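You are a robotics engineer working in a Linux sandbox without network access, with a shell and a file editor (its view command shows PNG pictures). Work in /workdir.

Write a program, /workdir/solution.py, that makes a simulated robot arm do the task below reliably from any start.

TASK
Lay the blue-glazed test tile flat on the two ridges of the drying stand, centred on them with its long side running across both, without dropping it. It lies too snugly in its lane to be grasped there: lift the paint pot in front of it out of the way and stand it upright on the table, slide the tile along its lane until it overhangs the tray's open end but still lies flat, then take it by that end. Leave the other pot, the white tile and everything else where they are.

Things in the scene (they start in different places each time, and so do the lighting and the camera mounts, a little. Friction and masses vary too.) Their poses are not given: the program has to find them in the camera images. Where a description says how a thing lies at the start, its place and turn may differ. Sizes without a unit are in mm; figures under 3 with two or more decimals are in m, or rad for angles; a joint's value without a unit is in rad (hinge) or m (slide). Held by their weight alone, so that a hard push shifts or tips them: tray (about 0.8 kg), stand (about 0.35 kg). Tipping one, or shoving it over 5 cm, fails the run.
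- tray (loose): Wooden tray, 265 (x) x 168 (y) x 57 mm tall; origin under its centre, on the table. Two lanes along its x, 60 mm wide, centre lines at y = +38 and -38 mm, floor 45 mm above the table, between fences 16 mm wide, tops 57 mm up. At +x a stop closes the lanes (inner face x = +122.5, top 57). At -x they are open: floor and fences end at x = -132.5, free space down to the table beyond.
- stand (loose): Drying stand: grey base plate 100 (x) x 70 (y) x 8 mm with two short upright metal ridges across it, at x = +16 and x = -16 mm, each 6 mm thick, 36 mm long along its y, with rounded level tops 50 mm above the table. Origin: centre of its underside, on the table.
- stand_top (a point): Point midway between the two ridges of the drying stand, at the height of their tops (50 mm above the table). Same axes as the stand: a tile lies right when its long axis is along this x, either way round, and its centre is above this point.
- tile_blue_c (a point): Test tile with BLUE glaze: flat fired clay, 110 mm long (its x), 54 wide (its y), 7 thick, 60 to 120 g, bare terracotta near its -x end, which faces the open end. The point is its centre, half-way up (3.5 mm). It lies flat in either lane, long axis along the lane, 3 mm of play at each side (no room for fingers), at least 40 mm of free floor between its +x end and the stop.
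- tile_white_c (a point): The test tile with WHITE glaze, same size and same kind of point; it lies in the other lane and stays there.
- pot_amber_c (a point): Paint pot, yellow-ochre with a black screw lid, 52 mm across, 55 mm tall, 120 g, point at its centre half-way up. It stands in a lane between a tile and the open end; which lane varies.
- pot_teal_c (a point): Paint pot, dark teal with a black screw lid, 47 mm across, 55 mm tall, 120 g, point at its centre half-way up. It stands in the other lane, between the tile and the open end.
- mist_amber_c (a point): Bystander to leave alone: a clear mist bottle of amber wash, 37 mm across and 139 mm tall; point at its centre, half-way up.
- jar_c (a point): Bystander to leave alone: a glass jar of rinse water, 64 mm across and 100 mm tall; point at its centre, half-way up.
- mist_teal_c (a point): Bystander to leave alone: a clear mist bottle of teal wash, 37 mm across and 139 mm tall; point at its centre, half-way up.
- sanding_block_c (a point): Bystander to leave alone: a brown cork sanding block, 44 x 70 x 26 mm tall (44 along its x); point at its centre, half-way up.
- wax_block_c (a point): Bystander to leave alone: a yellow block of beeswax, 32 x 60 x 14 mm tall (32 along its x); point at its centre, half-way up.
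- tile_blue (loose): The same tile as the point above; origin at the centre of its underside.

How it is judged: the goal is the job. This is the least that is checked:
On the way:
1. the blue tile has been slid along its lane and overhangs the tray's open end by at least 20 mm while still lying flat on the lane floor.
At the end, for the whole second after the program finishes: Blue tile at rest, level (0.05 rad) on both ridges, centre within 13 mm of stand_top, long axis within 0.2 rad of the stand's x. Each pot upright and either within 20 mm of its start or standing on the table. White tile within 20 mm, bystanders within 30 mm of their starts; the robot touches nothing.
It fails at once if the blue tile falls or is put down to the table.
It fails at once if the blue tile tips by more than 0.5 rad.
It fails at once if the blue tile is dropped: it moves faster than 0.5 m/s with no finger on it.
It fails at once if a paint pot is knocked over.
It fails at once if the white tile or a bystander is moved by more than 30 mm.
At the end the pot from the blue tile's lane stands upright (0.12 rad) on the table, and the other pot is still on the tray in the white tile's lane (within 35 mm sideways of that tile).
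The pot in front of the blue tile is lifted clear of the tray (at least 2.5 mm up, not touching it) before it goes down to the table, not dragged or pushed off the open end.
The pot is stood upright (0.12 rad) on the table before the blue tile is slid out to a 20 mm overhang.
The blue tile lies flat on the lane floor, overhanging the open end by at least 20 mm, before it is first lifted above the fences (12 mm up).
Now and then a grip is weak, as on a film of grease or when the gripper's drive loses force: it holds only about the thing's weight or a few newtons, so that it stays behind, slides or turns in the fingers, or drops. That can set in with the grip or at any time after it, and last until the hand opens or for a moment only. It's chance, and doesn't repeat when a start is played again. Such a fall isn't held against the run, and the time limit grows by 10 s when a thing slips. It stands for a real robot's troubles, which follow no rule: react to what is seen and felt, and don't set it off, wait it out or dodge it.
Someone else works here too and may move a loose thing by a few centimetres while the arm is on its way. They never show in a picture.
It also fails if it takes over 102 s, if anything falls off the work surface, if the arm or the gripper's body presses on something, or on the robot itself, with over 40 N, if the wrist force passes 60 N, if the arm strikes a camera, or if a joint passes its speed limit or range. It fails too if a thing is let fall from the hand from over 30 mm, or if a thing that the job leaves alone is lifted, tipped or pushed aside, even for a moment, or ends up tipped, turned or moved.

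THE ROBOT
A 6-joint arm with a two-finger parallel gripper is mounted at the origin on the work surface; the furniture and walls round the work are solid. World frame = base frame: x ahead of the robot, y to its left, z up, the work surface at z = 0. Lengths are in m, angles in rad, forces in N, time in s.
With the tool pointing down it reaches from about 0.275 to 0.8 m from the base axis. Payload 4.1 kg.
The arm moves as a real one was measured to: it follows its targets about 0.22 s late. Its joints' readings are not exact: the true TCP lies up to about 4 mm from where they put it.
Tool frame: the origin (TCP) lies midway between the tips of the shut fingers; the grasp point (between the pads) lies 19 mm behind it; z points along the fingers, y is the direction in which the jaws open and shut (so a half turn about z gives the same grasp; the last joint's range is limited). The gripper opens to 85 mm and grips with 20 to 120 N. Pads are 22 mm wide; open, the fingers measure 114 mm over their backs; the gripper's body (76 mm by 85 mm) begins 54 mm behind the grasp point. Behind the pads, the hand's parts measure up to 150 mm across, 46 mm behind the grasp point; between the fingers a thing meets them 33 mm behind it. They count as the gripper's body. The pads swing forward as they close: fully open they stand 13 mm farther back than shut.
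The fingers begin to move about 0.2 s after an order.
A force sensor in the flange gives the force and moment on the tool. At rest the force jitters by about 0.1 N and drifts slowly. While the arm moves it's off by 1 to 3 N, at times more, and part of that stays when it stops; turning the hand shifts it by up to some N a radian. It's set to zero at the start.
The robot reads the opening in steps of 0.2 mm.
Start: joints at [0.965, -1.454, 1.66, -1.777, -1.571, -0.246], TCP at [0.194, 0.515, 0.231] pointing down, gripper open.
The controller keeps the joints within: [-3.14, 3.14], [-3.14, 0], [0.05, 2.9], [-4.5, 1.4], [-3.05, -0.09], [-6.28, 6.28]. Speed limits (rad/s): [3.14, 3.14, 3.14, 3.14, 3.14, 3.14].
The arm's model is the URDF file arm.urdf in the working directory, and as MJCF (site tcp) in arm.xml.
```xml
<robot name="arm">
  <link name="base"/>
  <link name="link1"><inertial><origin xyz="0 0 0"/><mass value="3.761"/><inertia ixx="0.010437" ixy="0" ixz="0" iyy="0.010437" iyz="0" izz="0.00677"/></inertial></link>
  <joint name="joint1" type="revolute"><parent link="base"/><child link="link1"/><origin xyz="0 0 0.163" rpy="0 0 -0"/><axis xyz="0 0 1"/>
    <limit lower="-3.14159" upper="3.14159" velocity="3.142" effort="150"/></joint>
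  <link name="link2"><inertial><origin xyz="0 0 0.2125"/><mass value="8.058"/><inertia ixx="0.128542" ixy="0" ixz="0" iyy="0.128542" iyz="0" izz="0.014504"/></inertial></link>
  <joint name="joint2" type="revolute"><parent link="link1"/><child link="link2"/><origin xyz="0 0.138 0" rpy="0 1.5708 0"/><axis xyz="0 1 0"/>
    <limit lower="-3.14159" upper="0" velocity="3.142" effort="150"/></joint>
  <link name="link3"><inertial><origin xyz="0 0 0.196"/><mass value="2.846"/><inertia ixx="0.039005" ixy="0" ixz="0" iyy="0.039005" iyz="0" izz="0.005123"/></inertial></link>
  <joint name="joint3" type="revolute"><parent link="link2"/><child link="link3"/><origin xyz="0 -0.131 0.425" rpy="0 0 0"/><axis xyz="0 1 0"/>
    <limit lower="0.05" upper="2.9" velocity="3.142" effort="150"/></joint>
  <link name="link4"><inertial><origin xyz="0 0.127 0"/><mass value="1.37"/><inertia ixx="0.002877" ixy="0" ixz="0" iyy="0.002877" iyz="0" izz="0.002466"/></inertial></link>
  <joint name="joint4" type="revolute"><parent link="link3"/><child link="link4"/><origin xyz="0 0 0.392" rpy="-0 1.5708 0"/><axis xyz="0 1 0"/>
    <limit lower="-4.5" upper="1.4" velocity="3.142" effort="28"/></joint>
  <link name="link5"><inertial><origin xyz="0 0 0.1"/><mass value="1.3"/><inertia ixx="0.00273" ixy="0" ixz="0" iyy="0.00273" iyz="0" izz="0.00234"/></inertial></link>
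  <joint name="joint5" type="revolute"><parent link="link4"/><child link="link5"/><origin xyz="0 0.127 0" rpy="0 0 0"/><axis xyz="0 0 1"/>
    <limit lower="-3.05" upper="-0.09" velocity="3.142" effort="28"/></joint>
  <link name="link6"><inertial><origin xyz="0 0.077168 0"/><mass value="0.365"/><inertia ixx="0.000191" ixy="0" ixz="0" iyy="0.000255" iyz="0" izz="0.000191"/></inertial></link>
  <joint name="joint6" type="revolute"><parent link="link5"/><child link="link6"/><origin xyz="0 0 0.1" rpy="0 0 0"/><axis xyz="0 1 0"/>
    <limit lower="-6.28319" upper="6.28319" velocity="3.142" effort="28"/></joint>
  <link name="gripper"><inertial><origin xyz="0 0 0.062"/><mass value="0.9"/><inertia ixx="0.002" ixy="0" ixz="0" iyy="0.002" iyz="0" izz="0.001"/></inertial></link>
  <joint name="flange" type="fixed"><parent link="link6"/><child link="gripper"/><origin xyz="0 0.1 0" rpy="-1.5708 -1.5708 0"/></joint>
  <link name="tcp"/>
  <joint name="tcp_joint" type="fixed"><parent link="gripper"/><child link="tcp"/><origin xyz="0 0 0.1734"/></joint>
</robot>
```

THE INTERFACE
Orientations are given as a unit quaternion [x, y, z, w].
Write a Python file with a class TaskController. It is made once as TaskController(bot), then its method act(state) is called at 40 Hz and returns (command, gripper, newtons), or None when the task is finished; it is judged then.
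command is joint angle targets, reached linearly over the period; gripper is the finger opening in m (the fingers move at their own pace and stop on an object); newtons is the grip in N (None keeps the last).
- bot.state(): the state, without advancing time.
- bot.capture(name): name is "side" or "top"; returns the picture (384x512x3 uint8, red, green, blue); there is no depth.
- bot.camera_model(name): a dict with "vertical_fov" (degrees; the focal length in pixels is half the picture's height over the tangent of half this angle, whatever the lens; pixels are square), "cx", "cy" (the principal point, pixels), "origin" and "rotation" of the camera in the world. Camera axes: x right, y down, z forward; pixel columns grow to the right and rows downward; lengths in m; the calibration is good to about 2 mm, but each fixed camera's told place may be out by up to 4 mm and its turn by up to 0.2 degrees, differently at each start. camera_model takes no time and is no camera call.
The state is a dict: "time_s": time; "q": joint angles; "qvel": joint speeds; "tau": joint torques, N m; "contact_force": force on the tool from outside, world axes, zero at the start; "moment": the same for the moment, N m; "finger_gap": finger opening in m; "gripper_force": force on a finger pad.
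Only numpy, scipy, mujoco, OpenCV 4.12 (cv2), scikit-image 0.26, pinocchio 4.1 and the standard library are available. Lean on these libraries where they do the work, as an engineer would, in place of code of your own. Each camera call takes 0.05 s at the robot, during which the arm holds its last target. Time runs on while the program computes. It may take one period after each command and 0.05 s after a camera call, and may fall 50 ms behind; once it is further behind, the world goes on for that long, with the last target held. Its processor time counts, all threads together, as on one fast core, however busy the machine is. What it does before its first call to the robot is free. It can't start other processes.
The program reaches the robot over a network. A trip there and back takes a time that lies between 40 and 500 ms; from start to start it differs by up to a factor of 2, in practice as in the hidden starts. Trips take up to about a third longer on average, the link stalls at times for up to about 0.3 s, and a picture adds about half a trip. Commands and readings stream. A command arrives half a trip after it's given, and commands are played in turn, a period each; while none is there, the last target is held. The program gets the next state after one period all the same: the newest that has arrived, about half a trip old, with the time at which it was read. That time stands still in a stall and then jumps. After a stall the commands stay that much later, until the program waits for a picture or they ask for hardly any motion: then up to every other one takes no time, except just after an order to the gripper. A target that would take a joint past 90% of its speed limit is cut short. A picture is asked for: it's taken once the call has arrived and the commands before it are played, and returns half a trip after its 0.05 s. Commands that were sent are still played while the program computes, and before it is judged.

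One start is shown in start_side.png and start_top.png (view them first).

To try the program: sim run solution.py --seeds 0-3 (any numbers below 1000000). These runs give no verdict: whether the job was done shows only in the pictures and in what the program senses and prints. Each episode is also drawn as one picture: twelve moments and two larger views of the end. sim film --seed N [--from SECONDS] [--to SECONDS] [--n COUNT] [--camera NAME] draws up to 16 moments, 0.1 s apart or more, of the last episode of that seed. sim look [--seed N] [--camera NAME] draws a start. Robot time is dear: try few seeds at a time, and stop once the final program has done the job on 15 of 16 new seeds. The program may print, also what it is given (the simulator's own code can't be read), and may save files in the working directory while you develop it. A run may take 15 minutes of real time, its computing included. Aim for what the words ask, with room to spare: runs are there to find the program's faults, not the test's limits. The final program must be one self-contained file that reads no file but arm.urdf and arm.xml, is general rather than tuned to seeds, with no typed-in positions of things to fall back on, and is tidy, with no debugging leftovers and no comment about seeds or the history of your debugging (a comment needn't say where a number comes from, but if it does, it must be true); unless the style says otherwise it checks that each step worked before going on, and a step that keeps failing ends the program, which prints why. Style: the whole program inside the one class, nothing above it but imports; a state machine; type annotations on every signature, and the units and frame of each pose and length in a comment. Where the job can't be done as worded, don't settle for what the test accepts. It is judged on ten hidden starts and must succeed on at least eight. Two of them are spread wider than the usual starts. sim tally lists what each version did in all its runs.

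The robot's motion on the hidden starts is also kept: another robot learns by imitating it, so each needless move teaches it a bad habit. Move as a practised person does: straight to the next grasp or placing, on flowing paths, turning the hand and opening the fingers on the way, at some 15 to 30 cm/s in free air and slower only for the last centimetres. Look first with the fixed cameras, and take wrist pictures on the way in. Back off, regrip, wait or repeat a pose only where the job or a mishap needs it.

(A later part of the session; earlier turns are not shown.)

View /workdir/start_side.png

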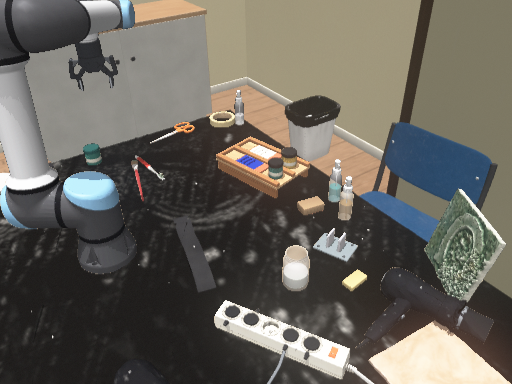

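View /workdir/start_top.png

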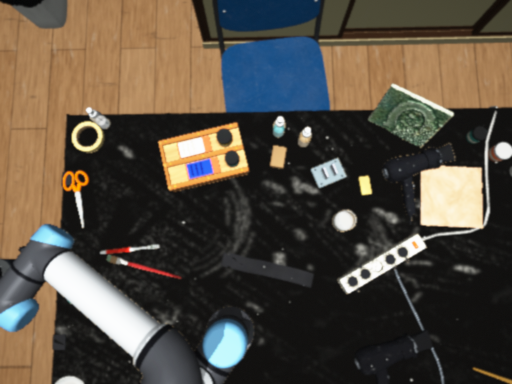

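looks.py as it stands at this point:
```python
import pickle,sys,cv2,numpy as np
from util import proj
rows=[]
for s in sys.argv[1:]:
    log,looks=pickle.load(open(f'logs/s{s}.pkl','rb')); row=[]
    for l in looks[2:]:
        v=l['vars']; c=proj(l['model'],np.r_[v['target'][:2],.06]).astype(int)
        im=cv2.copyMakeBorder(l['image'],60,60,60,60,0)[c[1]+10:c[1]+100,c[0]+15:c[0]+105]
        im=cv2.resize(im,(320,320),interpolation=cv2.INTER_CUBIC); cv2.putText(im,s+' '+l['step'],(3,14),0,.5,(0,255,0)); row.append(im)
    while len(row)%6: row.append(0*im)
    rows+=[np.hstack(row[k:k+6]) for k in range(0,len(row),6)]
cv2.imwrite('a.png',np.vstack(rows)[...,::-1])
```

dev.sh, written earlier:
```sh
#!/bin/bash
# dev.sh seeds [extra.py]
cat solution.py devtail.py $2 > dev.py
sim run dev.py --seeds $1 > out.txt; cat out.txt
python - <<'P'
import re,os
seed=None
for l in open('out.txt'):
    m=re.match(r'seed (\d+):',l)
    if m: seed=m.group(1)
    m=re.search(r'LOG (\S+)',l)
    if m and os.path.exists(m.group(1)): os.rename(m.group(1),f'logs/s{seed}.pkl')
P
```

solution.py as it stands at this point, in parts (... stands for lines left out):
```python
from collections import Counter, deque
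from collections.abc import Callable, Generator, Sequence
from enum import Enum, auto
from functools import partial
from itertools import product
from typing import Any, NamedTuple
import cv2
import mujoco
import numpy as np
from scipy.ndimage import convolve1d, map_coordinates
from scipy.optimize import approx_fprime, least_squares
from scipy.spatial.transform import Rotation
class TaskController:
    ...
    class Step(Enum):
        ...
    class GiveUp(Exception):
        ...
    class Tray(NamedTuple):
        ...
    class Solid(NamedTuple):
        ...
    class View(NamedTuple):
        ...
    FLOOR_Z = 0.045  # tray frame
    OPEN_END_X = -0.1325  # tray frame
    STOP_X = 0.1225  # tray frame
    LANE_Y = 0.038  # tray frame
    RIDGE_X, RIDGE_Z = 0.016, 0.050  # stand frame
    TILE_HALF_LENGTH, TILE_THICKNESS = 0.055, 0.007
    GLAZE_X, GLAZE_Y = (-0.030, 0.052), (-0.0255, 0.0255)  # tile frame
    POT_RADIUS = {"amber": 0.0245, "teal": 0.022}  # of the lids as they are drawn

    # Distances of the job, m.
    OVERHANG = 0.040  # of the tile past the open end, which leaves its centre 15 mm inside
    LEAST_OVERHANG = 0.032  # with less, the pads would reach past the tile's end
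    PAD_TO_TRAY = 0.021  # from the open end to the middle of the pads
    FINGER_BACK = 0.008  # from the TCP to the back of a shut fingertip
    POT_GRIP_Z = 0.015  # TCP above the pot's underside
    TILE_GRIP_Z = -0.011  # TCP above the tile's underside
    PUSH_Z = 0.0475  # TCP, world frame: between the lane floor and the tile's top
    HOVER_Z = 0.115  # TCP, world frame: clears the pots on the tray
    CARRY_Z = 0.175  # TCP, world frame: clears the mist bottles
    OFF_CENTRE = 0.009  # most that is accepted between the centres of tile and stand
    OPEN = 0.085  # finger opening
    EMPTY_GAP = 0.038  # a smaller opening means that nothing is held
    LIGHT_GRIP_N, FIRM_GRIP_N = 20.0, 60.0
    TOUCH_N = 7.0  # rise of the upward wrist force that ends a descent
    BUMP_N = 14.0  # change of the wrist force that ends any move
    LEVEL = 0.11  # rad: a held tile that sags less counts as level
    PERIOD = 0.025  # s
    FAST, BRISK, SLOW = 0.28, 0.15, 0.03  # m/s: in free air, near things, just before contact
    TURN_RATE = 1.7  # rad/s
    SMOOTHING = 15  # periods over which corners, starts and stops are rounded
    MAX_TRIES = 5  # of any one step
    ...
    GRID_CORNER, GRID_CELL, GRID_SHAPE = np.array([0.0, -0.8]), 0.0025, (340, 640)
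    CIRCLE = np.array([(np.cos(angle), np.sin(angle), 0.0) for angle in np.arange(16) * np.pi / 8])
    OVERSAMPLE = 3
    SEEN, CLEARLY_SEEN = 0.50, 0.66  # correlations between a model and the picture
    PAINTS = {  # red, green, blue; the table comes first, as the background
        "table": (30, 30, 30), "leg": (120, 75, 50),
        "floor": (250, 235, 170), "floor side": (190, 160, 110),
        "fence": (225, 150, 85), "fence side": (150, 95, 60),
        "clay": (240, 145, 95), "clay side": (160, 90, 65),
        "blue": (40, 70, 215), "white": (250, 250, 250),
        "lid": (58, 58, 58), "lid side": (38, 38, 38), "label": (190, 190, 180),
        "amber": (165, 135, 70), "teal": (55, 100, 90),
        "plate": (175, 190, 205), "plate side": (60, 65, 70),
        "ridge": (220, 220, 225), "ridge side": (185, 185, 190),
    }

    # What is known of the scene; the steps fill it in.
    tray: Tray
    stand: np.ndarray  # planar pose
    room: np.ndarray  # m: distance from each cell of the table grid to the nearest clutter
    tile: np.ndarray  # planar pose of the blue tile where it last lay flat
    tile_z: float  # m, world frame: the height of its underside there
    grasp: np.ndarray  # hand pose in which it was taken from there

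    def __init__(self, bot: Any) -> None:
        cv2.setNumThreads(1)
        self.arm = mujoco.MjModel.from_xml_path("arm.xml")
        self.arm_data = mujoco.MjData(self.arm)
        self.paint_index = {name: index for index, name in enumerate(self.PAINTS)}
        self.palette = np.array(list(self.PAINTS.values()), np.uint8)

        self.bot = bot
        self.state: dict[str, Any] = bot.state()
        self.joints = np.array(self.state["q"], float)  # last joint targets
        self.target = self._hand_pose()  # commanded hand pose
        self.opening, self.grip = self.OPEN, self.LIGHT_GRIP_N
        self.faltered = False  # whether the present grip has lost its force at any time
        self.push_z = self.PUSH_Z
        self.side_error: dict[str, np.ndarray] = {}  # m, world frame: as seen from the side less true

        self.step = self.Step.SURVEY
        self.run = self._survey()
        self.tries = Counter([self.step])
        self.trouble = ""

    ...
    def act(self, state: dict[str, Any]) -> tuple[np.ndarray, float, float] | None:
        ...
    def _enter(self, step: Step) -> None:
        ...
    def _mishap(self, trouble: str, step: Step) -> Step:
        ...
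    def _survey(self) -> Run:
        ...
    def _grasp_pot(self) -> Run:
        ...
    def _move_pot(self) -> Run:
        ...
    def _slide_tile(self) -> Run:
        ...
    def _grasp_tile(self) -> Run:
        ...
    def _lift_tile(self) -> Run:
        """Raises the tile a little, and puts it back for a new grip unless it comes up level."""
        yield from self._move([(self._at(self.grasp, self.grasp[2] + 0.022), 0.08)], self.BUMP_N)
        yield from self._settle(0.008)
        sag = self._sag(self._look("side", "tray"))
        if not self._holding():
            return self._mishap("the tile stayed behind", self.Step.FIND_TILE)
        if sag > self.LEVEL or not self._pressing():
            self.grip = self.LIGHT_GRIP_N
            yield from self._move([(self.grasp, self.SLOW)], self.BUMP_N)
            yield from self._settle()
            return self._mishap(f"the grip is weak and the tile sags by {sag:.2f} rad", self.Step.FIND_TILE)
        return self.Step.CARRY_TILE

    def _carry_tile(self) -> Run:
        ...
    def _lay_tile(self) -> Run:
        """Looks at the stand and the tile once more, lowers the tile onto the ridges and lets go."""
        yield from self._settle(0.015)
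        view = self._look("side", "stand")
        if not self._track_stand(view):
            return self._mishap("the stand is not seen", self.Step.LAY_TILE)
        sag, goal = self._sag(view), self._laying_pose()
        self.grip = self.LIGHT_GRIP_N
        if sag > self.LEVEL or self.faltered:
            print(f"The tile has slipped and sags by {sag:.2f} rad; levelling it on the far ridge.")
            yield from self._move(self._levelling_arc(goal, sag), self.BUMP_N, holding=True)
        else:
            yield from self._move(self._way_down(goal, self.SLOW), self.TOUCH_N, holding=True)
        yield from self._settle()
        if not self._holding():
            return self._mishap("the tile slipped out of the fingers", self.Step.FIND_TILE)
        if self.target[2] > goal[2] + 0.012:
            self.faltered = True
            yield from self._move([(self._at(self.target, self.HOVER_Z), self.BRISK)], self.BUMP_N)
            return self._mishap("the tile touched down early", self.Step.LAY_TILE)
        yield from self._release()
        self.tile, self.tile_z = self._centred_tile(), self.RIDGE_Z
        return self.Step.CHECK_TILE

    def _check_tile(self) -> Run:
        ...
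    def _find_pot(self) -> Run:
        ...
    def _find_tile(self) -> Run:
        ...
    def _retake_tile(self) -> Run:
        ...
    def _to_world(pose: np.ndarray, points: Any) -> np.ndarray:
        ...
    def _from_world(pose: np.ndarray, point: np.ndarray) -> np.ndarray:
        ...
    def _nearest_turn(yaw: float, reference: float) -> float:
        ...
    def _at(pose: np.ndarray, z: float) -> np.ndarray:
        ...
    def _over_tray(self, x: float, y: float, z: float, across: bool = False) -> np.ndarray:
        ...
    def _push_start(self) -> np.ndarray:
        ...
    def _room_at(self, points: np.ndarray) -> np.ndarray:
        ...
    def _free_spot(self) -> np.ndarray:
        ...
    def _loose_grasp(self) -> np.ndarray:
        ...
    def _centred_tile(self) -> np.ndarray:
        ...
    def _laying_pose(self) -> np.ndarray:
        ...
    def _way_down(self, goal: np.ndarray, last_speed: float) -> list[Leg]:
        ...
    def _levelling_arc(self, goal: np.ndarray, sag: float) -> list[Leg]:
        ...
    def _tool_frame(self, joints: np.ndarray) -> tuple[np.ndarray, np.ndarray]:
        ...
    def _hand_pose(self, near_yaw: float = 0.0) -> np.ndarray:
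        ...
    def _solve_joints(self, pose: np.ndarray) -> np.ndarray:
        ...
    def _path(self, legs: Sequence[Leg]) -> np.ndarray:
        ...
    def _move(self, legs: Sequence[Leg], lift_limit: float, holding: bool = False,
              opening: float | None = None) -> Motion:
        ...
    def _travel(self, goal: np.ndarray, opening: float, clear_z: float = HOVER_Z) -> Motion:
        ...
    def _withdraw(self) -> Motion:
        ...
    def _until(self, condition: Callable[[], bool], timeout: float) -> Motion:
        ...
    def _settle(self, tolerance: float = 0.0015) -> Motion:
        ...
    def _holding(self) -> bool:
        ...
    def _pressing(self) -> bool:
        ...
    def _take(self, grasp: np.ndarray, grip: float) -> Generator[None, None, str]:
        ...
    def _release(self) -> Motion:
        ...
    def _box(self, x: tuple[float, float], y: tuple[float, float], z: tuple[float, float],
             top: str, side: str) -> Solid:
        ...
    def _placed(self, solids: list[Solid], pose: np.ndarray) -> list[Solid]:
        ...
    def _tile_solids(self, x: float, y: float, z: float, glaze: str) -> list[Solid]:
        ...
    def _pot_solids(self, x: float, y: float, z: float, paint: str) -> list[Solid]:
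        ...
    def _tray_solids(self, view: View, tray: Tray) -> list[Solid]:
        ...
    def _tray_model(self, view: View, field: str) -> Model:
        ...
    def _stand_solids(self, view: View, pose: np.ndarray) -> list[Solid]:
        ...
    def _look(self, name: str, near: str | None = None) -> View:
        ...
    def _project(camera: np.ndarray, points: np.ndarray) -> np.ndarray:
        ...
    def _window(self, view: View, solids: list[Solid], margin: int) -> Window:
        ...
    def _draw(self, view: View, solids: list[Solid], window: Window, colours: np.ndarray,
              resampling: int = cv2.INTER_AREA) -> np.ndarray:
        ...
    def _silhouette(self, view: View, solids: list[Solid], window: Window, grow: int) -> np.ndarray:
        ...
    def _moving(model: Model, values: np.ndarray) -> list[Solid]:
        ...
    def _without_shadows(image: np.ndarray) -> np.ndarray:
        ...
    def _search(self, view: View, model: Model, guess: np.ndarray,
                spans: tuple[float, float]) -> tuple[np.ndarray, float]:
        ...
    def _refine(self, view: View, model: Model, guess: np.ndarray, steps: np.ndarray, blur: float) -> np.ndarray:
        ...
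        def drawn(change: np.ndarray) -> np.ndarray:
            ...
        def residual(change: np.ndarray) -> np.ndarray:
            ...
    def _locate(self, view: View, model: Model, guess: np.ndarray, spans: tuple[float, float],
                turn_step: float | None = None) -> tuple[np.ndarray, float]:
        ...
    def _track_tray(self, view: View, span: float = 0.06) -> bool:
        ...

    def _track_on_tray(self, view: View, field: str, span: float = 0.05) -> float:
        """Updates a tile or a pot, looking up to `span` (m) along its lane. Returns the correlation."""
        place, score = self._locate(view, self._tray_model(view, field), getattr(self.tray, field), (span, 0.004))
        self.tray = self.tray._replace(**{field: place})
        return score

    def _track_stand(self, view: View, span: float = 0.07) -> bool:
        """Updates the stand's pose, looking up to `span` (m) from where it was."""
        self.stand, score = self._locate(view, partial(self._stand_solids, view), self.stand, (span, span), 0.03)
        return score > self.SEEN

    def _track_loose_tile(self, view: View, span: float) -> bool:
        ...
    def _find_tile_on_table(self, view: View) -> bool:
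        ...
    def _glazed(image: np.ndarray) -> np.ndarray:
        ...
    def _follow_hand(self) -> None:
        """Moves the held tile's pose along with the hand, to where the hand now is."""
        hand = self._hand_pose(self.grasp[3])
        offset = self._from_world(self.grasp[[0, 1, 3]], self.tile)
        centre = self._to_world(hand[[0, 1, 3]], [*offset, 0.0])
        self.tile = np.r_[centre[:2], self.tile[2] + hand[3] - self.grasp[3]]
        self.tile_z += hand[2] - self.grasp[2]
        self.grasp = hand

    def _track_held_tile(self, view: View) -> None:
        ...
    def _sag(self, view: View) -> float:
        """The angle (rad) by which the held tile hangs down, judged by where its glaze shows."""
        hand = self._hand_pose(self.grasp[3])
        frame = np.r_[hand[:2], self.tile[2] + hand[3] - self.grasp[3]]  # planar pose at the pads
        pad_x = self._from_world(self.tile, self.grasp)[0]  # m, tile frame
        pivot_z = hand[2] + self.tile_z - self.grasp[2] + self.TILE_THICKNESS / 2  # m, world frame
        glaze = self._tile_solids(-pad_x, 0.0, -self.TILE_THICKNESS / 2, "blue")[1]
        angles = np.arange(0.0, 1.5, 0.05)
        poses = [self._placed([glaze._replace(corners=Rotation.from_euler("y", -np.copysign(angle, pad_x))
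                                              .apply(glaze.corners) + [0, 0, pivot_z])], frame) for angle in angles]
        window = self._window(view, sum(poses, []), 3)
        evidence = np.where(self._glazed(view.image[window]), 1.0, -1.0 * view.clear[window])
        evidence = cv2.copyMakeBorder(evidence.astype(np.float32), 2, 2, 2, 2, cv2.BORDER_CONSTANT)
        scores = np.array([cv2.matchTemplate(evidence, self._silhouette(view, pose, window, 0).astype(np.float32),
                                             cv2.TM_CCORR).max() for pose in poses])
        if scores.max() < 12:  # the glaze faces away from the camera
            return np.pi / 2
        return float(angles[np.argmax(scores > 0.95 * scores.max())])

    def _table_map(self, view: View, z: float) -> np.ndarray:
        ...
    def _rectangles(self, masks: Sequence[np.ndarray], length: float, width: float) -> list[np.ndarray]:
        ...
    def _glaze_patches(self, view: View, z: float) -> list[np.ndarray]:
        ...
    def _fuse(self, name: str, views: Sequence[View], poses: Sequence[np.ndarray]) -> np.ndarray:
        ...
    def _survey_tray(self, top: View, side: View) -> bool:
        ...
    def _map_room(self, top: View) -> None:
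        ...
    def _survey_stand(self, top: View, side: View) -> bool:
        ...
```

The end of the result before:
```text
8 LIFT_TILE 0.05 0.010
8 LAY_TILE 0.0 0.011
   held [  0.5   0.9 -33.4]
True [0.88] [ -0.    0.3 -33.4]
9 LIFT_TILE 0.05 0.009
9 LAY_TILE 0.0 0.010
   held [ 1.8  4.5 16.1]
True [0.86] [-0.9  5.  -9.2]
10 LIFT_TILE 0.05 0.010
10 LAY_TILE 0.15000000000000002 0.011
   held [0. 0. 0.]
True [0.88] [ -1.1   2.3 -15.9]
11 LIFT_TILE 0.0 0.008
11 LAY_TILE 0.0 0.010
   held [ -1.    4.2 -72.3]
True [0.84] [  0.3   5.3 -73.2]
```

```bash
cd /workdir; python - <<'E'
s=open('solution.py').read()
def rep(a,b):
    global s
    assert s.count(a)==1,a
    s=s.replace(a,b)
rep('''        hand = self._hand_pose(self.grasp[3])
        frame = np.r_[hand[:2], self.tile[2] + hand[3] - self.grasp[3]]  # planar pose at the pads
''','''        frame = np.r_[self.grasp[:2], self.tile[2]]  # planar pose at the pads
''')
rep("hand[2] + self.tile_z - self.grasp[2] + self.TILE_THICKNESS / 2","self.tile_z + self.TILE_THICKNESS / 2")
rep('''        yield from self._move([(self._at(self.grasp, self.grasp[2] + 0.022), 0.08)], self.BUMP_N)
        yield from self._settle(0.008)
        sag = self._sag(self._look("side", "tray"))
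''','''        start = self.grasp
        yield from self._move([(self._at(start, start[2] + 0.022), 0.08)], self.BUMP_N)
        yield from self._settle(0.008)
        view = self._look("side", "tray")
        self._follow_hand()
        sag = self._sag(view)
''')
rep("yield from self._move([(self.grasp, self.SLOW)], self.BUMP_N)","yield from self._move([(start, self.SLOW)], self.BUMP_N)")
rep("yield from self._settle(0.015)","yield from self._settle(0.007)")
rep('''        sag, goal = self._sag(view), self._laying_pose()
        self.grip = self.LIGHT_GRIP_N
        if sag > self.LEVEL or self.faltered:
            print(f"The tile has slipped and sags by {sag:.2f} rad; levelling it on the far ridge.")
            yield from self._move(self._levelling_arc(goal, sag), self.BUMP_N, holding=True)
        else:
''','''        self._follow_hand()
        sag = self._sag(view)
        self.grip = self.LIGHT_GRIP_N  # lets the tile give way in the fingers if it touches early
        if sag > self.LEVEL or self.faltered:
            print(f"The tile has slipped and sags by {sag:.2f} rad; levelling it on the far ridge.")
            goal = self._laying_pose()
            yield from self._move(self._levelling_arc(goal, sag), self.BUMP_N, holding=True)
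        else:
            self._track_held_tile(view)
            goal = self._laying_pose()
''')
rep('''    tile: np.ndarray  # planar pose of the blue tile where it last lay flat
    tile_z: float  # m, world frame: the height of its underside there
    grasp: np.ndarray  # hand pose in which it was taken from there
''','''    tile: np.ndarray  # planar pose of the blue tile, lying or held level
    tile_z: float  # m, world frame: the height of its underside
    grasp: np.ndarray  # hand pose that holds the tile in that pose
''')
rep("        self.paint_index = {name: index for index, name in enumerate(self.PAINTS)}\n","")
open('solution.py','w').write(s)
E
cat > brief.sh <<'E'
#!/bin/bash
./dev.sh "$@" | grep -v -e LOG -e drawn -e printed | sed -e 's/peaks (.*limit): //' | cut -c1-210
E
chmod +x brief.sh; ./brief.sh 0-7
```

```text
seed 0: ran (23.37 s, 0.54 s of it while the program computed)
  {'wrist_N': 8.05, 'joint_speed': 0.62}
    0.4 SURVEY done: tray [440.0, 248.2, 1276.1] blue [13.5, 38.1] pot [-85.9, 37.1] stand [460.5, -162.8, 1761.2] 0.038 gap 85.4 F 0
    4.4 GRASP_POT done: tray [440.1, 247.8, 1273.5] blue [13.5, 38.1] pot [-80.8, 37.4] stand [460.5, -162.8, 1761.2] [0.74, 0.85] gap 45.2 F 20
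    7.6 MOVE_POT done: tray [440.1, 247.8, 1273.5] blue [13.5, 38.1] pot 0.0 stand [460.5, -162.8, 1761.2] [] gap 48.6 F 0
    11.9 SLIDE_TILE done: tray [440.4, 248.1, 1274.7] blue [-117.5, 38.0] pot 0.0 stand [460.5, -162.8, 1761.2] [0.78, 0.91] gap -0.0 F 0
    15.3 GRASP_TILE done: tray [440.1, 247.9, 1275.1] blue [-116.5, 40.9] pot 0.0 stand [460.5, -162.8, 1761.2] [0.66, 0.87] gap 52.4 F 62
    16.3 LIFT_TILE done: tray [440.1, 247.9, 1275.1] blue [-116.5, 40.9] pot 0.0 stand [460.5, -162.8, 1761.2] ['sag 0.00'] gap 52.4 F 63
    18.6 CARRY_TILE done: tray [440.1, 247.9, 1275.1] blue [-116.5, 40.9] pot 0.0 stand [460.5, -162.8, 1761.2] [] gap 52.4 F 63
    20.9 LAY_TILE done: tray [440.1, 247.9, 1275.1] blue [-116.5, 40.9] pot 0.0 stand [460.5, -162.6, 1764.3] [0.8, 'sag 0.00'] gap 57.3 F 0
    The tile lies on the stand, 1.3 mm and 0.021 rad off.
    22.0 CHECK_TILE done: tray [440.1, 247.9, 1275.1] blue [-116.5, 40.9] pot 0.0 stand [460.5, -162.6, 1764.3] [0.89] gap 85.0 F 0
seed 1: ran (23.44 s, 0.66 s of it while the program computed)
  {'wrist_N': 6.99, 'joint_speed': 0.47}
    0.4 SURVEY done: tray [456.2, 138.8, 1842.1] blue [7.6, -37.9] pot [-84.9, -37.1] stand [432.9, -436.3, 1508.3] -0.038 gap 85.4 F 0
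    4.9 GRASP_POT done: tray [456.4, 138.7, 1842.3] blue [7.6, -37.9] pot [-83.1, -37.9] stand [432.9, -436.3, 1508.3] [0.9, 0.9] gap 49.2 F 20
    7.4 MOVE_POT done: tray [456.4, 138.7, 1842.3] blue [7.6, -37.9] pot 0.0 stand [432.9, -436.3, 1508.3] [] gap 52.8 F 0
    11.5 SLIDE_TILE done: tray [456.5, 139.0, 1842.0] blue [-117.5, -38.0] pot 0.0 stand [432.9, -436.3, 1508.3] [0.9, 0.93] gap -0.0 F 0
    14.9 GRASP_TILE done: tray [456.6, 139.4, 1845.9] blue [-112.1, -36.0] pot 0.0 stand [432.9, -436.3, 1508.3] [0.86, 0.84] gap 52.4 F 61
    15.9 LIFT_TILE done: tray [456.6, 139.4, 1845.9] blue [-112.1, -36.0] pot 0.0 stand [432.9, -436.3, 1508.3] ['sag 0.00'] gap 52.4 F 63
    18.7 CARRY_TILE done: tray [456.6, 139.4, 1845.9] blue [-112.1, -36.0] pot 0.0 stand [432.9, -436.3, 1508.3] [] gap 52.4 F 63
    21.0 LAY_TILE done: tray [456.6, 139.4, 1845.9] blue [-112.1, -36.0] pot 0.0 stand [433.0, -435.7, 1509.1] [0.87, 'sag 0.05'] gap 58.1 F 0
    The tile lies on the stand, 0.6 mm and 0.008 rad off.
    22.1 CHECK_TILE done: tray [456.6, 139.4, 1845.9] blue [-112.1, -36.0] pot 0.0 stand [433.0, -435.7, 1509.1] [0.84] gap 85.0 F 0
seed 2: ran (24.38 s, 0.56 s of it while the program computed)
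  {'wrist_N': 8.9, 'joint_speed': 0.45}
    0.5 SURVEY done: tray [423.0, 63.9, 1326.0] blue [10.0, -37.4] pot [-89.9, -37.4] stand [437.6, -360.3, 1210.6] -0.038 gap 85.4 F 0
    5.5 GRASP_POT done: tray [422.8, 62.7, 1324.3] blue [10.0, -37.4] pot [-87.8, -37.1] stand [437.6, -360.3, 1210.6] [0.8, 0.86] gap 49.2 F 20
    8.1 MOVE_POT done: tray [422.8, 62.7, 1324.3] blue [10.0, -37.4] pot 0.0 stand [437.6, -360.3, 1210.6] [] gap 55.2 F 0
    12.4 SLIDE_TILE done: tray [423.4, 63.1, 1326.9] blue [-117.5, -38.0] pot 0.0 stand [437.6, -360.3, 1210.6] [0.81, 0.88] gap -0.0 F 0
    15.9 GRASP_TILE done: tray [422.9, 63.3, 1329.4] blue [-111.3, -37.7] pot 0.0 stand [437.6, -360.3, 1210.6] [0.68, 0.88] gap 52.6 F 58
    17.0 LIFT_TILE done: tray [422.9, 63.3, 1329.4] blue [-111.3, -37.7] pot 0.0 stand [437.6, -360.3, 1210.6] ['sag 0.05'] gap 52.4 F 63
    19.3 CARRY_TILE done: tray [422.9, 63.3, 1329.4] blue [-111.3, -37.7] pot 0.0 stand [437.6, -360.3, 1210.6] [] gap 52.4 F 63
    21.8 LAY_TILE done: tray [422.9, 63.3, 1329.4] blue [-111.3, -37.7] pot 0.0 stand [437.6, -361.4, 1204.9] [0.84, 'sag 0.00'] gap 58.1 F 0
    The tile lies on the stand, 0.9 mm and 0.009 rad off.
    23.0 CHECK_TILE done: tray [422.9, 63.3, 1329.4] blue [-111.3, -37.7] pot 0.0 stand [437.6, -361.4, 1204.9] [0.9] gap 85.0 F 0
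seed 3: ran (24.27 s, 0.54 s of it while the program computed)
  {'wrist_N': 5.41, 'joint_speed': 0.47}
    0.5 SURVEY done: tray [589.1, 135.0, 1617.2] blue [16.9, 38.4] pot [-88.6, 38.3] stand [552.5, -398.9, 1308.6] 0.038 gap 85.4 F 0
    5.2 GRASP_POT done: tray [589.4, 134.9, 1623.6] blue [16.9, 38.4] pot [-86.7, 39.2] stand [552.5, -398.9, 1308.6] [0.78, 0.86] gap 49.2 F 20
    7.8 MOVE_POT done: tray [589.4, 134.9, 1623.6] blue [16.9, 38.4] pot 0.0 stand [552.5, -398.9, 1308.6] [] gap 55.2 F 0
    12.1 SLIDE_TILE done: tray [589.8, 135.4, 1620.0] blue [-117.5, 38.0] pot 0.0 stand [552.5, -398.9, 1308.6] [0.83, 0.88] gap -0.0 F 0
    15.7 GRASP_TILE done: tray [589.8, 135.3, 1620.1] blue [-118.2, 38.8] pot 0.0 stand [552.5, -398.9, 1308.6] [0.74, 0.88] gap 52.4 F 63
    16.8 LIFT_TILE done: tray [589.8, 135.3, 1620.1] blue [-118.2, 38.8] pot 0.0 stand [552.5, -398.9, 1308.6] ['sag 0.05'] gap 52.4 F 63
    19.4 CARRY_TILE done: tray [589.8, 135.3, 1620.1] blue [-118.2, 38.8] pot 0.0 stand [552.5, -398.9, 1308.6] [] gap 52.4 F 63
    21.7 LAY_TILE done: tray [589.8, 135.3, 1620.1] blue [-118.2, 38.8] pot 0.0 stand [551.8, -399.4, 1300.3] [0.76, 'sag 0.00'] gap 57.1 F 0
    The tile lies on the stand, 0.4 mm and 0.005 rad off.
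    22.9 CHECK_TILE done: tray [589.8, 135.3, 1620.1] blue [-118.2, 38.8] pot 0.0 stand [551.8, -399.4, 1300.3] [0.86] gap 85.0 F 0
seed 4: ran (23.1 s, 0.54 s of it while the program computed)
  {'wrist_N': 7.58, 'joint_speed': 0.61}
    0.3 SURVEY done: tray [444.2, 291.4, 1316.9] blue [10.4, -38.0] pot [-85.7, -35.6] stand [416.3, -349.2, 1306.7] -0.038 gap 85.4 F 0
    4.4 GRASP_POT done: tray [444.1, 290.8, 1319.5] blue [10.4, -38.0] pot [-85.4, -35.8] stand [416.3, -349.2, 1306.7] [0.76, 0.88] gap 49.2 F 20
    6.9 MOVE_POT done: tray [444.1, 290.8, 1319.5] blue [10.4, -38.0] pot 0.0 stand [416.3, -349.2, 1306.7] [] gap 56.2 F 0
    11.1 SLIDE_TILE done: tray [444.8, 292.4, 1320.0] blue [-117.5, -38.0] pot 0.0 stand [416.3, -349.2, 1306.7] [0.79, 0.9] gap -0.0 F 0
    14.5 GRASP_TILE done: tray [444.4, 291.7, 1321.6] blue [-118.2, -35.5] pot 0.0 stand [416.3, -349.2, 1306.7] [0.74, 0.86] gap 52.4 F 63
    15.5 LIFT_TILE done: tray [444.4, 291.7, 1321.6] blue [-118.2, -35.5] pot 0.0 stand [416.3, -349.2, 1306.7] ['sag 0.00'] gap 52.4 F 62
    18.5 CARRY_TILE done: tray [444.4, 291.7, 1321.6] blue [-118.2, -35.5] pot 0.0 stand [416.3, -349.2, 1306.7] [] gap 52.4 F 62
    20.7 LAY_TILE done: tray [444.4, 291.7, 1321.6] blue [-118.2, -35.5] pot 0.0 stand [415.8, -349.7, 1300.9] [0.86, 'sag 0.00'] gap 57.1 F 0
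    The tile lies on the stand, 1.5 mm and 0.011 rad off.
    21.8 CHECK_TILE done: tray [444.4, 291.7, 1321.6] blue [-118.2, -35.5] pot 0.0 stand [415.8, -349.7, 1300.9] [0.85] gap 85.0 F 0
seed 5: ran (22.7 s, 0.51 s of it while the program computed)
  {'wrist_N': 8.53, 'joint_speed': 0.62}
    0.5 SURVEY done: tray [485.4, 280.2, 1438.7] blue [5.3, 38.5] pot [-90.5, 39.7] stand [389.9, -347.1, 1209.8] 0.038 gap 85.4 F 0
    4.5 GRASP_POT done: tray [485.6, 279.9, 1441.3] blue [5.3, 38.5] pot [-87.3, 38.1] stand [389.9, -347.1, 1209.8] [0.76, 0.85] gap 44.9 F 20
    6.9 MOVE_POT done: tray [485.6, 279.9, 1441.3] blue [5.3, 38.5] pot 0.0 stand [389.9, -347.1, 1209.8] [] gap 48.6 F 0
    10.9 SLIDE_TILE done: tray [485.5, 279.8, 1441.8] blue [-117.5, 38.0] pot 0.0 stand [389.9, -347.1, 1209.8] [0.85, 0.94] gap -0.0 F 0
    14.3 GRASP_TILE done: tray [485.5, 279.8, 1441.8] blue [-116.6, 39.2] pot 0.0 stand [389.9, -347.1, 1209.8] [0.73, 0.91] gap 52.6 F 59
    15.2 LIFT_TILE done: tray [485.5, 279.8, 1441.8] blue [-116.6, 39.2] pot 0.0 stand [389.9, -347.1, 1209.8] ['sag 0.00'] gap 52.4 F 62
    18.2 CARRY_TILE done: tray [485.5, 279.8, 1441.8] blue [-116.6, 39.2] pot 0.0 stand [389.9, -347.1, 1209.8] [] gap 52.4 F 62
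    20.3 LAY_TILE done: tray [485.5, 279.8, 1441.8] blue [-116.6, 39.2] pot 0.0 stand [389.8, -347.0, 1213.7] [0.81, 'sag 0.00'] gap 58.4 F 0
    The tile lies on the stand, 2.2 mm and 0.032 rad off.
    21.4 CHECK_TILE done: tray [485.5, 279.8, 1441.8] blue [-116.6, 39.2] pot 0.0 stand [389.8, -347.0, 1213.7] [0.84] gap 85.0 F 0
seed 6: ran (23.08 s, 0.49 s of it while the program computed)
  {'wrist_N': 6.66, 'joint_speed': 0.61}
    0.3 SURVEY done: tray [510.5, 235.5, 1500.5] blue [15.7, 38.9] pot [-92.2, 40.9] stand [541.0, -326.3, 1434.4] 0.038 gap 85.4 F 0
    4.5 GRASP_POT done: tray [510.4, 235.4, 1499.7] blue [15.7, 38.9] pot [-92.0, 40.0] stand [541.0, -326.3, 1434.4] [0.8, 0.91] gap 49.2 F 20
    7.0 MOVE_POT done: tray [510.4, 235.4, 1499.7] blue [15.7, 38.9] pot 0.0 stand [541.0, -326.3, 1434.4] [] gap 52.8 F 0
    11.1 SLIDE_TILE done: tray [510.1, 235.7, 1497.1] blue [-117.5, 38.0] pot 0.0 stand [541.0, -326.3, 1434.4] [0.91, 0.94] gap -0.0 F 0
    14.6 GRASP_TILE done: tray [509.9, 235.9, 1494.6] blue [-117.3, 39.4] pot 0.0 stand [541.0, -326.3, 1434.4] [0.77, 0.92] gap 52.4 F 62
    15.7 LIFT_TILE done: tray [509.9, 235.9, 1494.6] blue [-117.3, 39.4] pot 0.0 stand [541.0, -326.3, 1434.4] ['sag 0.00'] gap 52.2 F 64
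    18.5 CARRY_TILE done: tray [509.9, 235.9, 1494.6] blue [-117.3, 39.4] pot 0.0 stand [541.0, -326.3, 1434.4] [] gap 52.2 F 64
    20.8 LAY_TILE done: tray [509.9, 235.9, 1494.6] blue [-117.3, 39.4] pot 0.0 stand [541.1, -326.4, 1436.1] [0.8, 'sag 0.05'] gap 59.0 F 0
    The tile lies on the stand, 2.2 mm and 0.005 rad off.
    21.8 CHECK_TILE done: tray [509.9, 235.9, 1494.6] blue [-117.3, 39.4] pot 0.0 stand [541.1, -326.4, 1436.1] [0.9] gap 85.0 F 0
seed 7: ran (22.57 s, 0.53 s of it while the program computed)
  {'wrist_N': 7.33, 'joint_speed': 0.61}
    0.3 SURVEY done: tray [561.8, 126.6, 1405.3] blue [17.4, 39.2] pot [-83.4, 42.4] stand [511.7, -237.9, 1842.4] 0.038 gap 85.4 F 0
    4.9 GRASP_POT done: tray [561.9, 126.6, 1405.6] blue [17.4, 39.2] pot [-79.5, 39.9] stand [511.7, -237.9, 1842.4] [0.78, 0.8] gap 45.2 F 22
    7.4 MOVE_POT done: tray [561.9, 126.6, 1405.6] blue [17.4, 39.2] pot 0.0 stand [511.7, -237.9, 1842.4] [] gap 50.9 F 0
    11.4 SLIDE_TILE done: tray [561.9, 127.2, 1405.1] blue [-117.5, 38.0] pot 0.0 stand [511.7, -237.9, 1842.4] [0.84, 0.87] gap -0.0 F 0
    15.1 GRASP_TILE done: tray [561.9, 127.3, 1405.5] blue [-116.8, 39.3] pot 0.0 stand [511.7, -237.9, 1842.4] [0.74, 0.85] gap 52.6 F 58
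    16.0 LIFT_TILE done: tray [561.9, 127.3, 1405.5] blue [-116.8, 39.3] pot 0.0 stand [511.7, -237.9, 1842.4] ['sag 0.00'] gap 52.4 F 63
    18.1 CARRY_TILE done: tray [561.9, 127.3, 1405.5] blue [-116.8, 39.3] pot 0.0 stand [511.7, -237.9, 1842.4] [] gap 52.4 F 63
    20.2 LAY_TILE done: tray [561.9, 127.3, 1405.5] blue [-116.8, 39.3] pot 0.0 stand [511.8, -237.8, 1862.0] [0.67, 'sag 0.00'] gap 58.1 F 0
    The tile lies on the stand, 3.9 mm and 0.007 rad off.
    21.2 CHECK_TILE done: tray [561.9, 127.3, 1405.5] blue [-116.8, 39.3] pot 0.0 stand [511.8, -237.8, 1862.0] [0.84] gap 85.0 F 0
8 run
```

```bash
cd /workdir; python - <<'E'
s=open('solution.py').read()
def rep(a,b):
    global s
    assert s.count(a)==1,a
    s=s.replace(a,b)
rep('''        view = self._look("side", "tray")
        if not (self._track_tray(view) and self._track_on_tray(view, "blue", 0.15) > self.SEEN):
            return self._mishap("the blue tile is not seen in its lane", self.Step.FIND_TILE)
''','''        view, pushed_to = self._look("side", "tray"), self.tray.blue[0]  # m, tray frame
        if not (self._track_tray(view) and self._track_on_tray(view, "blue", 0.15) > self.SEEN):
            return self._mishap("the blue tile is not seen in its lane", self.Step.FIND_TILE)
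        self._align_with_arm(self.tray.blue[0] - pushed_to)
''')
rep('''    def _track_stand(self''','''    def _align_with_arm(self, miss: float) -> None:
        """Takes a small miss of the push (m, along the lane) as the offset between camera and arm."""
        if abs(miss) < 0.010:
            shift = miss * np.array([np.cos(self.tray.pose[2]), np.sin(self.tray.pose[2]), 0.0])
            self.side_error["tray"] = self.side_error["tray"] + shift[:2]
            self.tray = self.tray._replace(pose=self.tray.pose - shift)

    def _track_stand(self''')
rep("LEAST_OVERHANG = 0.032  # with less, the pads would reach past the tile's end","LEAST_OVERHANG = 0.031  # with less, the pads would stick out past the tile's end")
open('solution.py','w').write(s)
E
cat > fA.py <<'E'
# pot stays behind once; tile grip weak once (force reading spoofed); beliefs displaced
_B2=TaskController
class TaskController(_B2):
    def _enter(s,step):
        if s.step.name=='SURVEY':
            s.tray=s.tray._replace(pose=s.tray.pose+[.03,-.025,.12],pot=s.tray.pot+[.015,0]); s.stand=s.stand+[-.03,.03,-.25]
        super()._enter(step)
    def act(s,st):
        if s.step.name=='LIFT_TILE' and s.tries[s.step]==1 and s.opening==0: st=dict(st,gripper_force=60.)
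        return super().act(st)
    def _hook(s,r):
        q,g,n=r
        if s.step.name=='MOVE_POT' and s.tries[s.step]==1:
            s._k=getattr(s,'_k',0)+1
            if s._k<22: g=.06
        if s.step.name=='LIFT_TILE' and s.tries[s.step]==1 and g==0: g=.0537
        return q,g,n
E
cat > fB.py <<'E'
# momentary opening in the carry
_B2=TaskController
class TaskController(_B2):
    def _hook(s,r):
        q,g,n=r
        if s.step.name=='CARRY_TILE' and s.tries[s.step]==1:
            s._k=getattr(s,'_k',0)+1
            if START<s._k<=START+LEN: g=GAP
        return q,g,n
E
./brief.sh 1-2 fA.py; python looks.py 1 2
```

View /workdir/a.png

```text
seed 1: ran (35.35 s, 0.98 s of it while the program computed)
  {'wrist_N': 5.92, 'joint_speed': 0.47}
    0.4 SURVEY done: tray [486.2, 113.8, 1962.1] blue [7.6, -37.9] pot [-69.9, -37.1] stand [402.9, -406.3, 1258.3] -0.038 gap 85.4 F 0
    5.2 GRASP_POT done: tray [455.9, 137.8, 1832.5] blue [7.6, -37.9] pot [-81.3, -40.2] stand [402.9, -406.3, 1258.3] [0.64, 0.66, 0.8, 0.8, 0.54, 0.47, 0.42, 0.82] gap 49.2 F 20
    6.8 s, MOVE_POT: the pot slipped out of the fingers.
    6.8 MOVE_POT done: tray [455.9, 137.8, 1832.5] blue [7.6, -37.9] pot [-81.3, -40.2] stand [402.9, -406.3, 1258.3] [] gap 0.0 F 0
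    8.0 FIND_POT done: tray [456.0, 138.1, 1841.1] blue [7.6, -37.9] pot [-79.4, -40.0] stand [402.9, -406.3, 1258.3] [0.88, 0.85] gap 85.0 F 0
    10.5 GRASP_POT done: tray [456.0, 138.1, 1841.1] blue [7.6, -37.9] pot [-78.9, -38.9] stand [402.9, -406.3, 1258.3] [0.89, 0.9] gap 49.2 F 20
    13.0 MOVE_POT done: tray [456.0, 138.1, 1841.1] blue [7.6, -37.9] pot 0.0 stand [402.9, -406.3, 1258.3] [] gap 52.8 F 0
    17.1 SLIDE_TILE done: tray [456.4, 138.5, 1840.8] blue [-117.5, -38.0] pot 0.0 stand [402.9, -406.3, 1258.3] [0.9, 0.93] gap -0.0 F 0
    20.5 GRASP_TILE done: tray [458.1, 134.1, 1847.2] blue [-112.1, -36.3] pot 0.0 stand [402.9, -406.3, 1258.3] [0.86, 0.85] gap 52.4 F 63
    22.7 s, LIFT_TILE: the grip is weak and the tile sags by 0.00 rad.
    22.7 LIFT_TILE done: tray [458.1, 134.1, 1847.2] blue [-112.1, -36.3] pot 0.0 stand [402.9, -406.3, 1258.3] ['sag 0.00'] gap 53.7 F 60
    24.1 FIND_TILE done: tray [458.2, 134.0, 1847.7] blue [-112.2, -36.0] pot 0.0 stand [402.9, -406.3, 1258.3] [0.89, 0.89] gap 85.0 F 0
    26.5 GRASP_TILE done: tray [458.1, 134.1, 1847.7] blue [-112.3, -36.0] pot 0.0 stand [402.9, -406.3, 1258.3] [0.89, 0.89] gap 52.4 F 64
    27.6 LIFT_TILE done: tray [458.1, 134.1, 1847.7] blue [-112.3, -36.0] pot 0.0 stand [402.9, -406.3, 1258.3] ['sag 0.00'] gap 52.4 F 63
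    30.4 CARRY_TILE done: tray [458.1, 134.1, 1847.7] blue [-112.3, -36.0] pot 0.0 stand [402.9, -406.3, 1258.3] [] gap 52.4 F 63
    32.9 LAY_TILE done: tray [458.1, 134.1, 1847.7] blue [-112.3, -36.0] pot 0.0 stand [433.3, -436.0, 1501.1] [0.61, 0.44, 0.45, 0.51, 0.85, 0.78, 0.59, 'sag 0.00'] gap 57.1 F 0
    The tile lies on the stand, 1.5 mm and 0.016 rad off.
    34.0 CHECK_TILE done: tray [458.1, 134.1, 1847.7] blue [-112.3, -36.0] pot 0.0 stand [433.3, -436.0, 1501.1] [0.83] gap 85.0 F 0
seed 2: ran (37.57 s, 0.89 s of it while the program computed)
  {'wrist_N': 7.02, 'joint_speed': 0.45}
    0.5 SURVEY done: tray [453.0, 38.9, 1446.0] blue [10.0, -37.4] pot [-74.9, -37.4] stand [407.6, -330.3, 960.6] -0.038 gap 85.4 F 0
    5.8 GRASP_POT done: tray [422.6, 62.0, 1317.8] blue [10.0, -37.4] pot [-86.2, -38.6] stand [407.6, -330.3, 960.6] [0.54, 0.6, 0.75, 0.7, 0.44, 0.36, 0.33, 0.85] gap 49.2 F 20
    7.5 s, MOVE_POT: the pot slipped out of the fingers.
    7.5 MOVE_POT done: tray [422.6, 62.0, 1317.8] blue [10.0, -37.4] pot [-86.2, -38.6] stand [407.6, -330.3, 960.6] [] gap 0.0 F 0
    9.0 FIND_POT done: tray [422.6, 62.6, 1323.8] blue [10.0, -37.4] pot [-84.5, -38.3] stand [407.6, -330.3, 960.6] [0.86, 0.91] gap 85.0 F 0
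    11.8 GRASP_POT done: tray [422.7, 62.3, 1324.1] blue [10.0, -37.4] pot [-83.5, -37.4] stand [407.6, -330.3, 960.6] [0.86, 0.91] gap 49.2 F 20
    14.4 MOVE_POT done: tray [422.7, 62.3, 1324.1] blue [10.0, -37.4] pot 0.0 stand [407.6, -330.3, 960.6] [] gap 53.9 F 0
    18.6 SLIDE_TILE done: tray [423.3, 62.8, 1326.6] blue [-117.5, -38.0] pot 0.0 stand [407.6, -330.3, 960.6] [0.81, 0.87] gap -0.0 F 0
    22.2 GRASP_TILE done: tray [421.4, 57.6, 1330.1] blue [-111.5, -38.0] pot 0.0 stand [407.6, -330.3, 960.6] [0.68, 0.88] gap 52.4 F 57
    24.6 s, LIFT_TILE: the grip is weak and the tile sags by 0.00 rad.
    24.6 LIFT_TILE done: tray [421.4, 57.6, 1330.1] blue [-111.5, -38.0] pot 0.0 stand [407.6, -330.3, 960.6] ['sag 0.00'] gap 53.7 F 60
    26.3 FIND_TILE done: tray [421.3, 57.4, 1329.5] blue [-111.4, -37.9] pot 0.0 stand [407.6, -330.3, 960.6] [0.75, 0.92] gap 85.0 F 0
    28.8 GRASP_TILE done: tray [421.3, 57.4, 1329.5] blue [-111.4, -37.9] pot 0.0 stand [407.6, -330.3, 960.6] [0.74, 0.92] gap 52.4 F 63
    29.9 LIFT_TILE done: tray [421.3, 57.4, 1329.5] blue [-111.4, -37.9] pot 0.0 stand [407.6, -330.3, 960.6] ['sag 0.00'] gap 52.4 F 63
    32.0 CARRY_TILE done: tray [421.3, 57.4, 1329.5] blue [-111.4, -37.9] pot 0.0 stand [407.6, -330.3, 960.6] [] gap 52.4 F 63
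    35.0 LAY_TILE done: tray [421.3, 57.4, 1329.5] blue [-111.4, -37.9] pot 0.0 stand [438.3, -360.0, 1196.9] [0.52, 0.39, 0.42, 0.43, 0.66, 0.73, 0.57, 'sag 0.00'] gap 60.7 F 0
    The tile lies on the stand, 2.2 mm and 0.014 rad off.
    36.2 CHECK_TILE done: tray [421.3, 57.4, 1329.5] blue [-111.4, -37.9] pot 0.0 stand [438.3, -360.0, 1196.9] [0.86] gap 85.0 F 0
2 run
```

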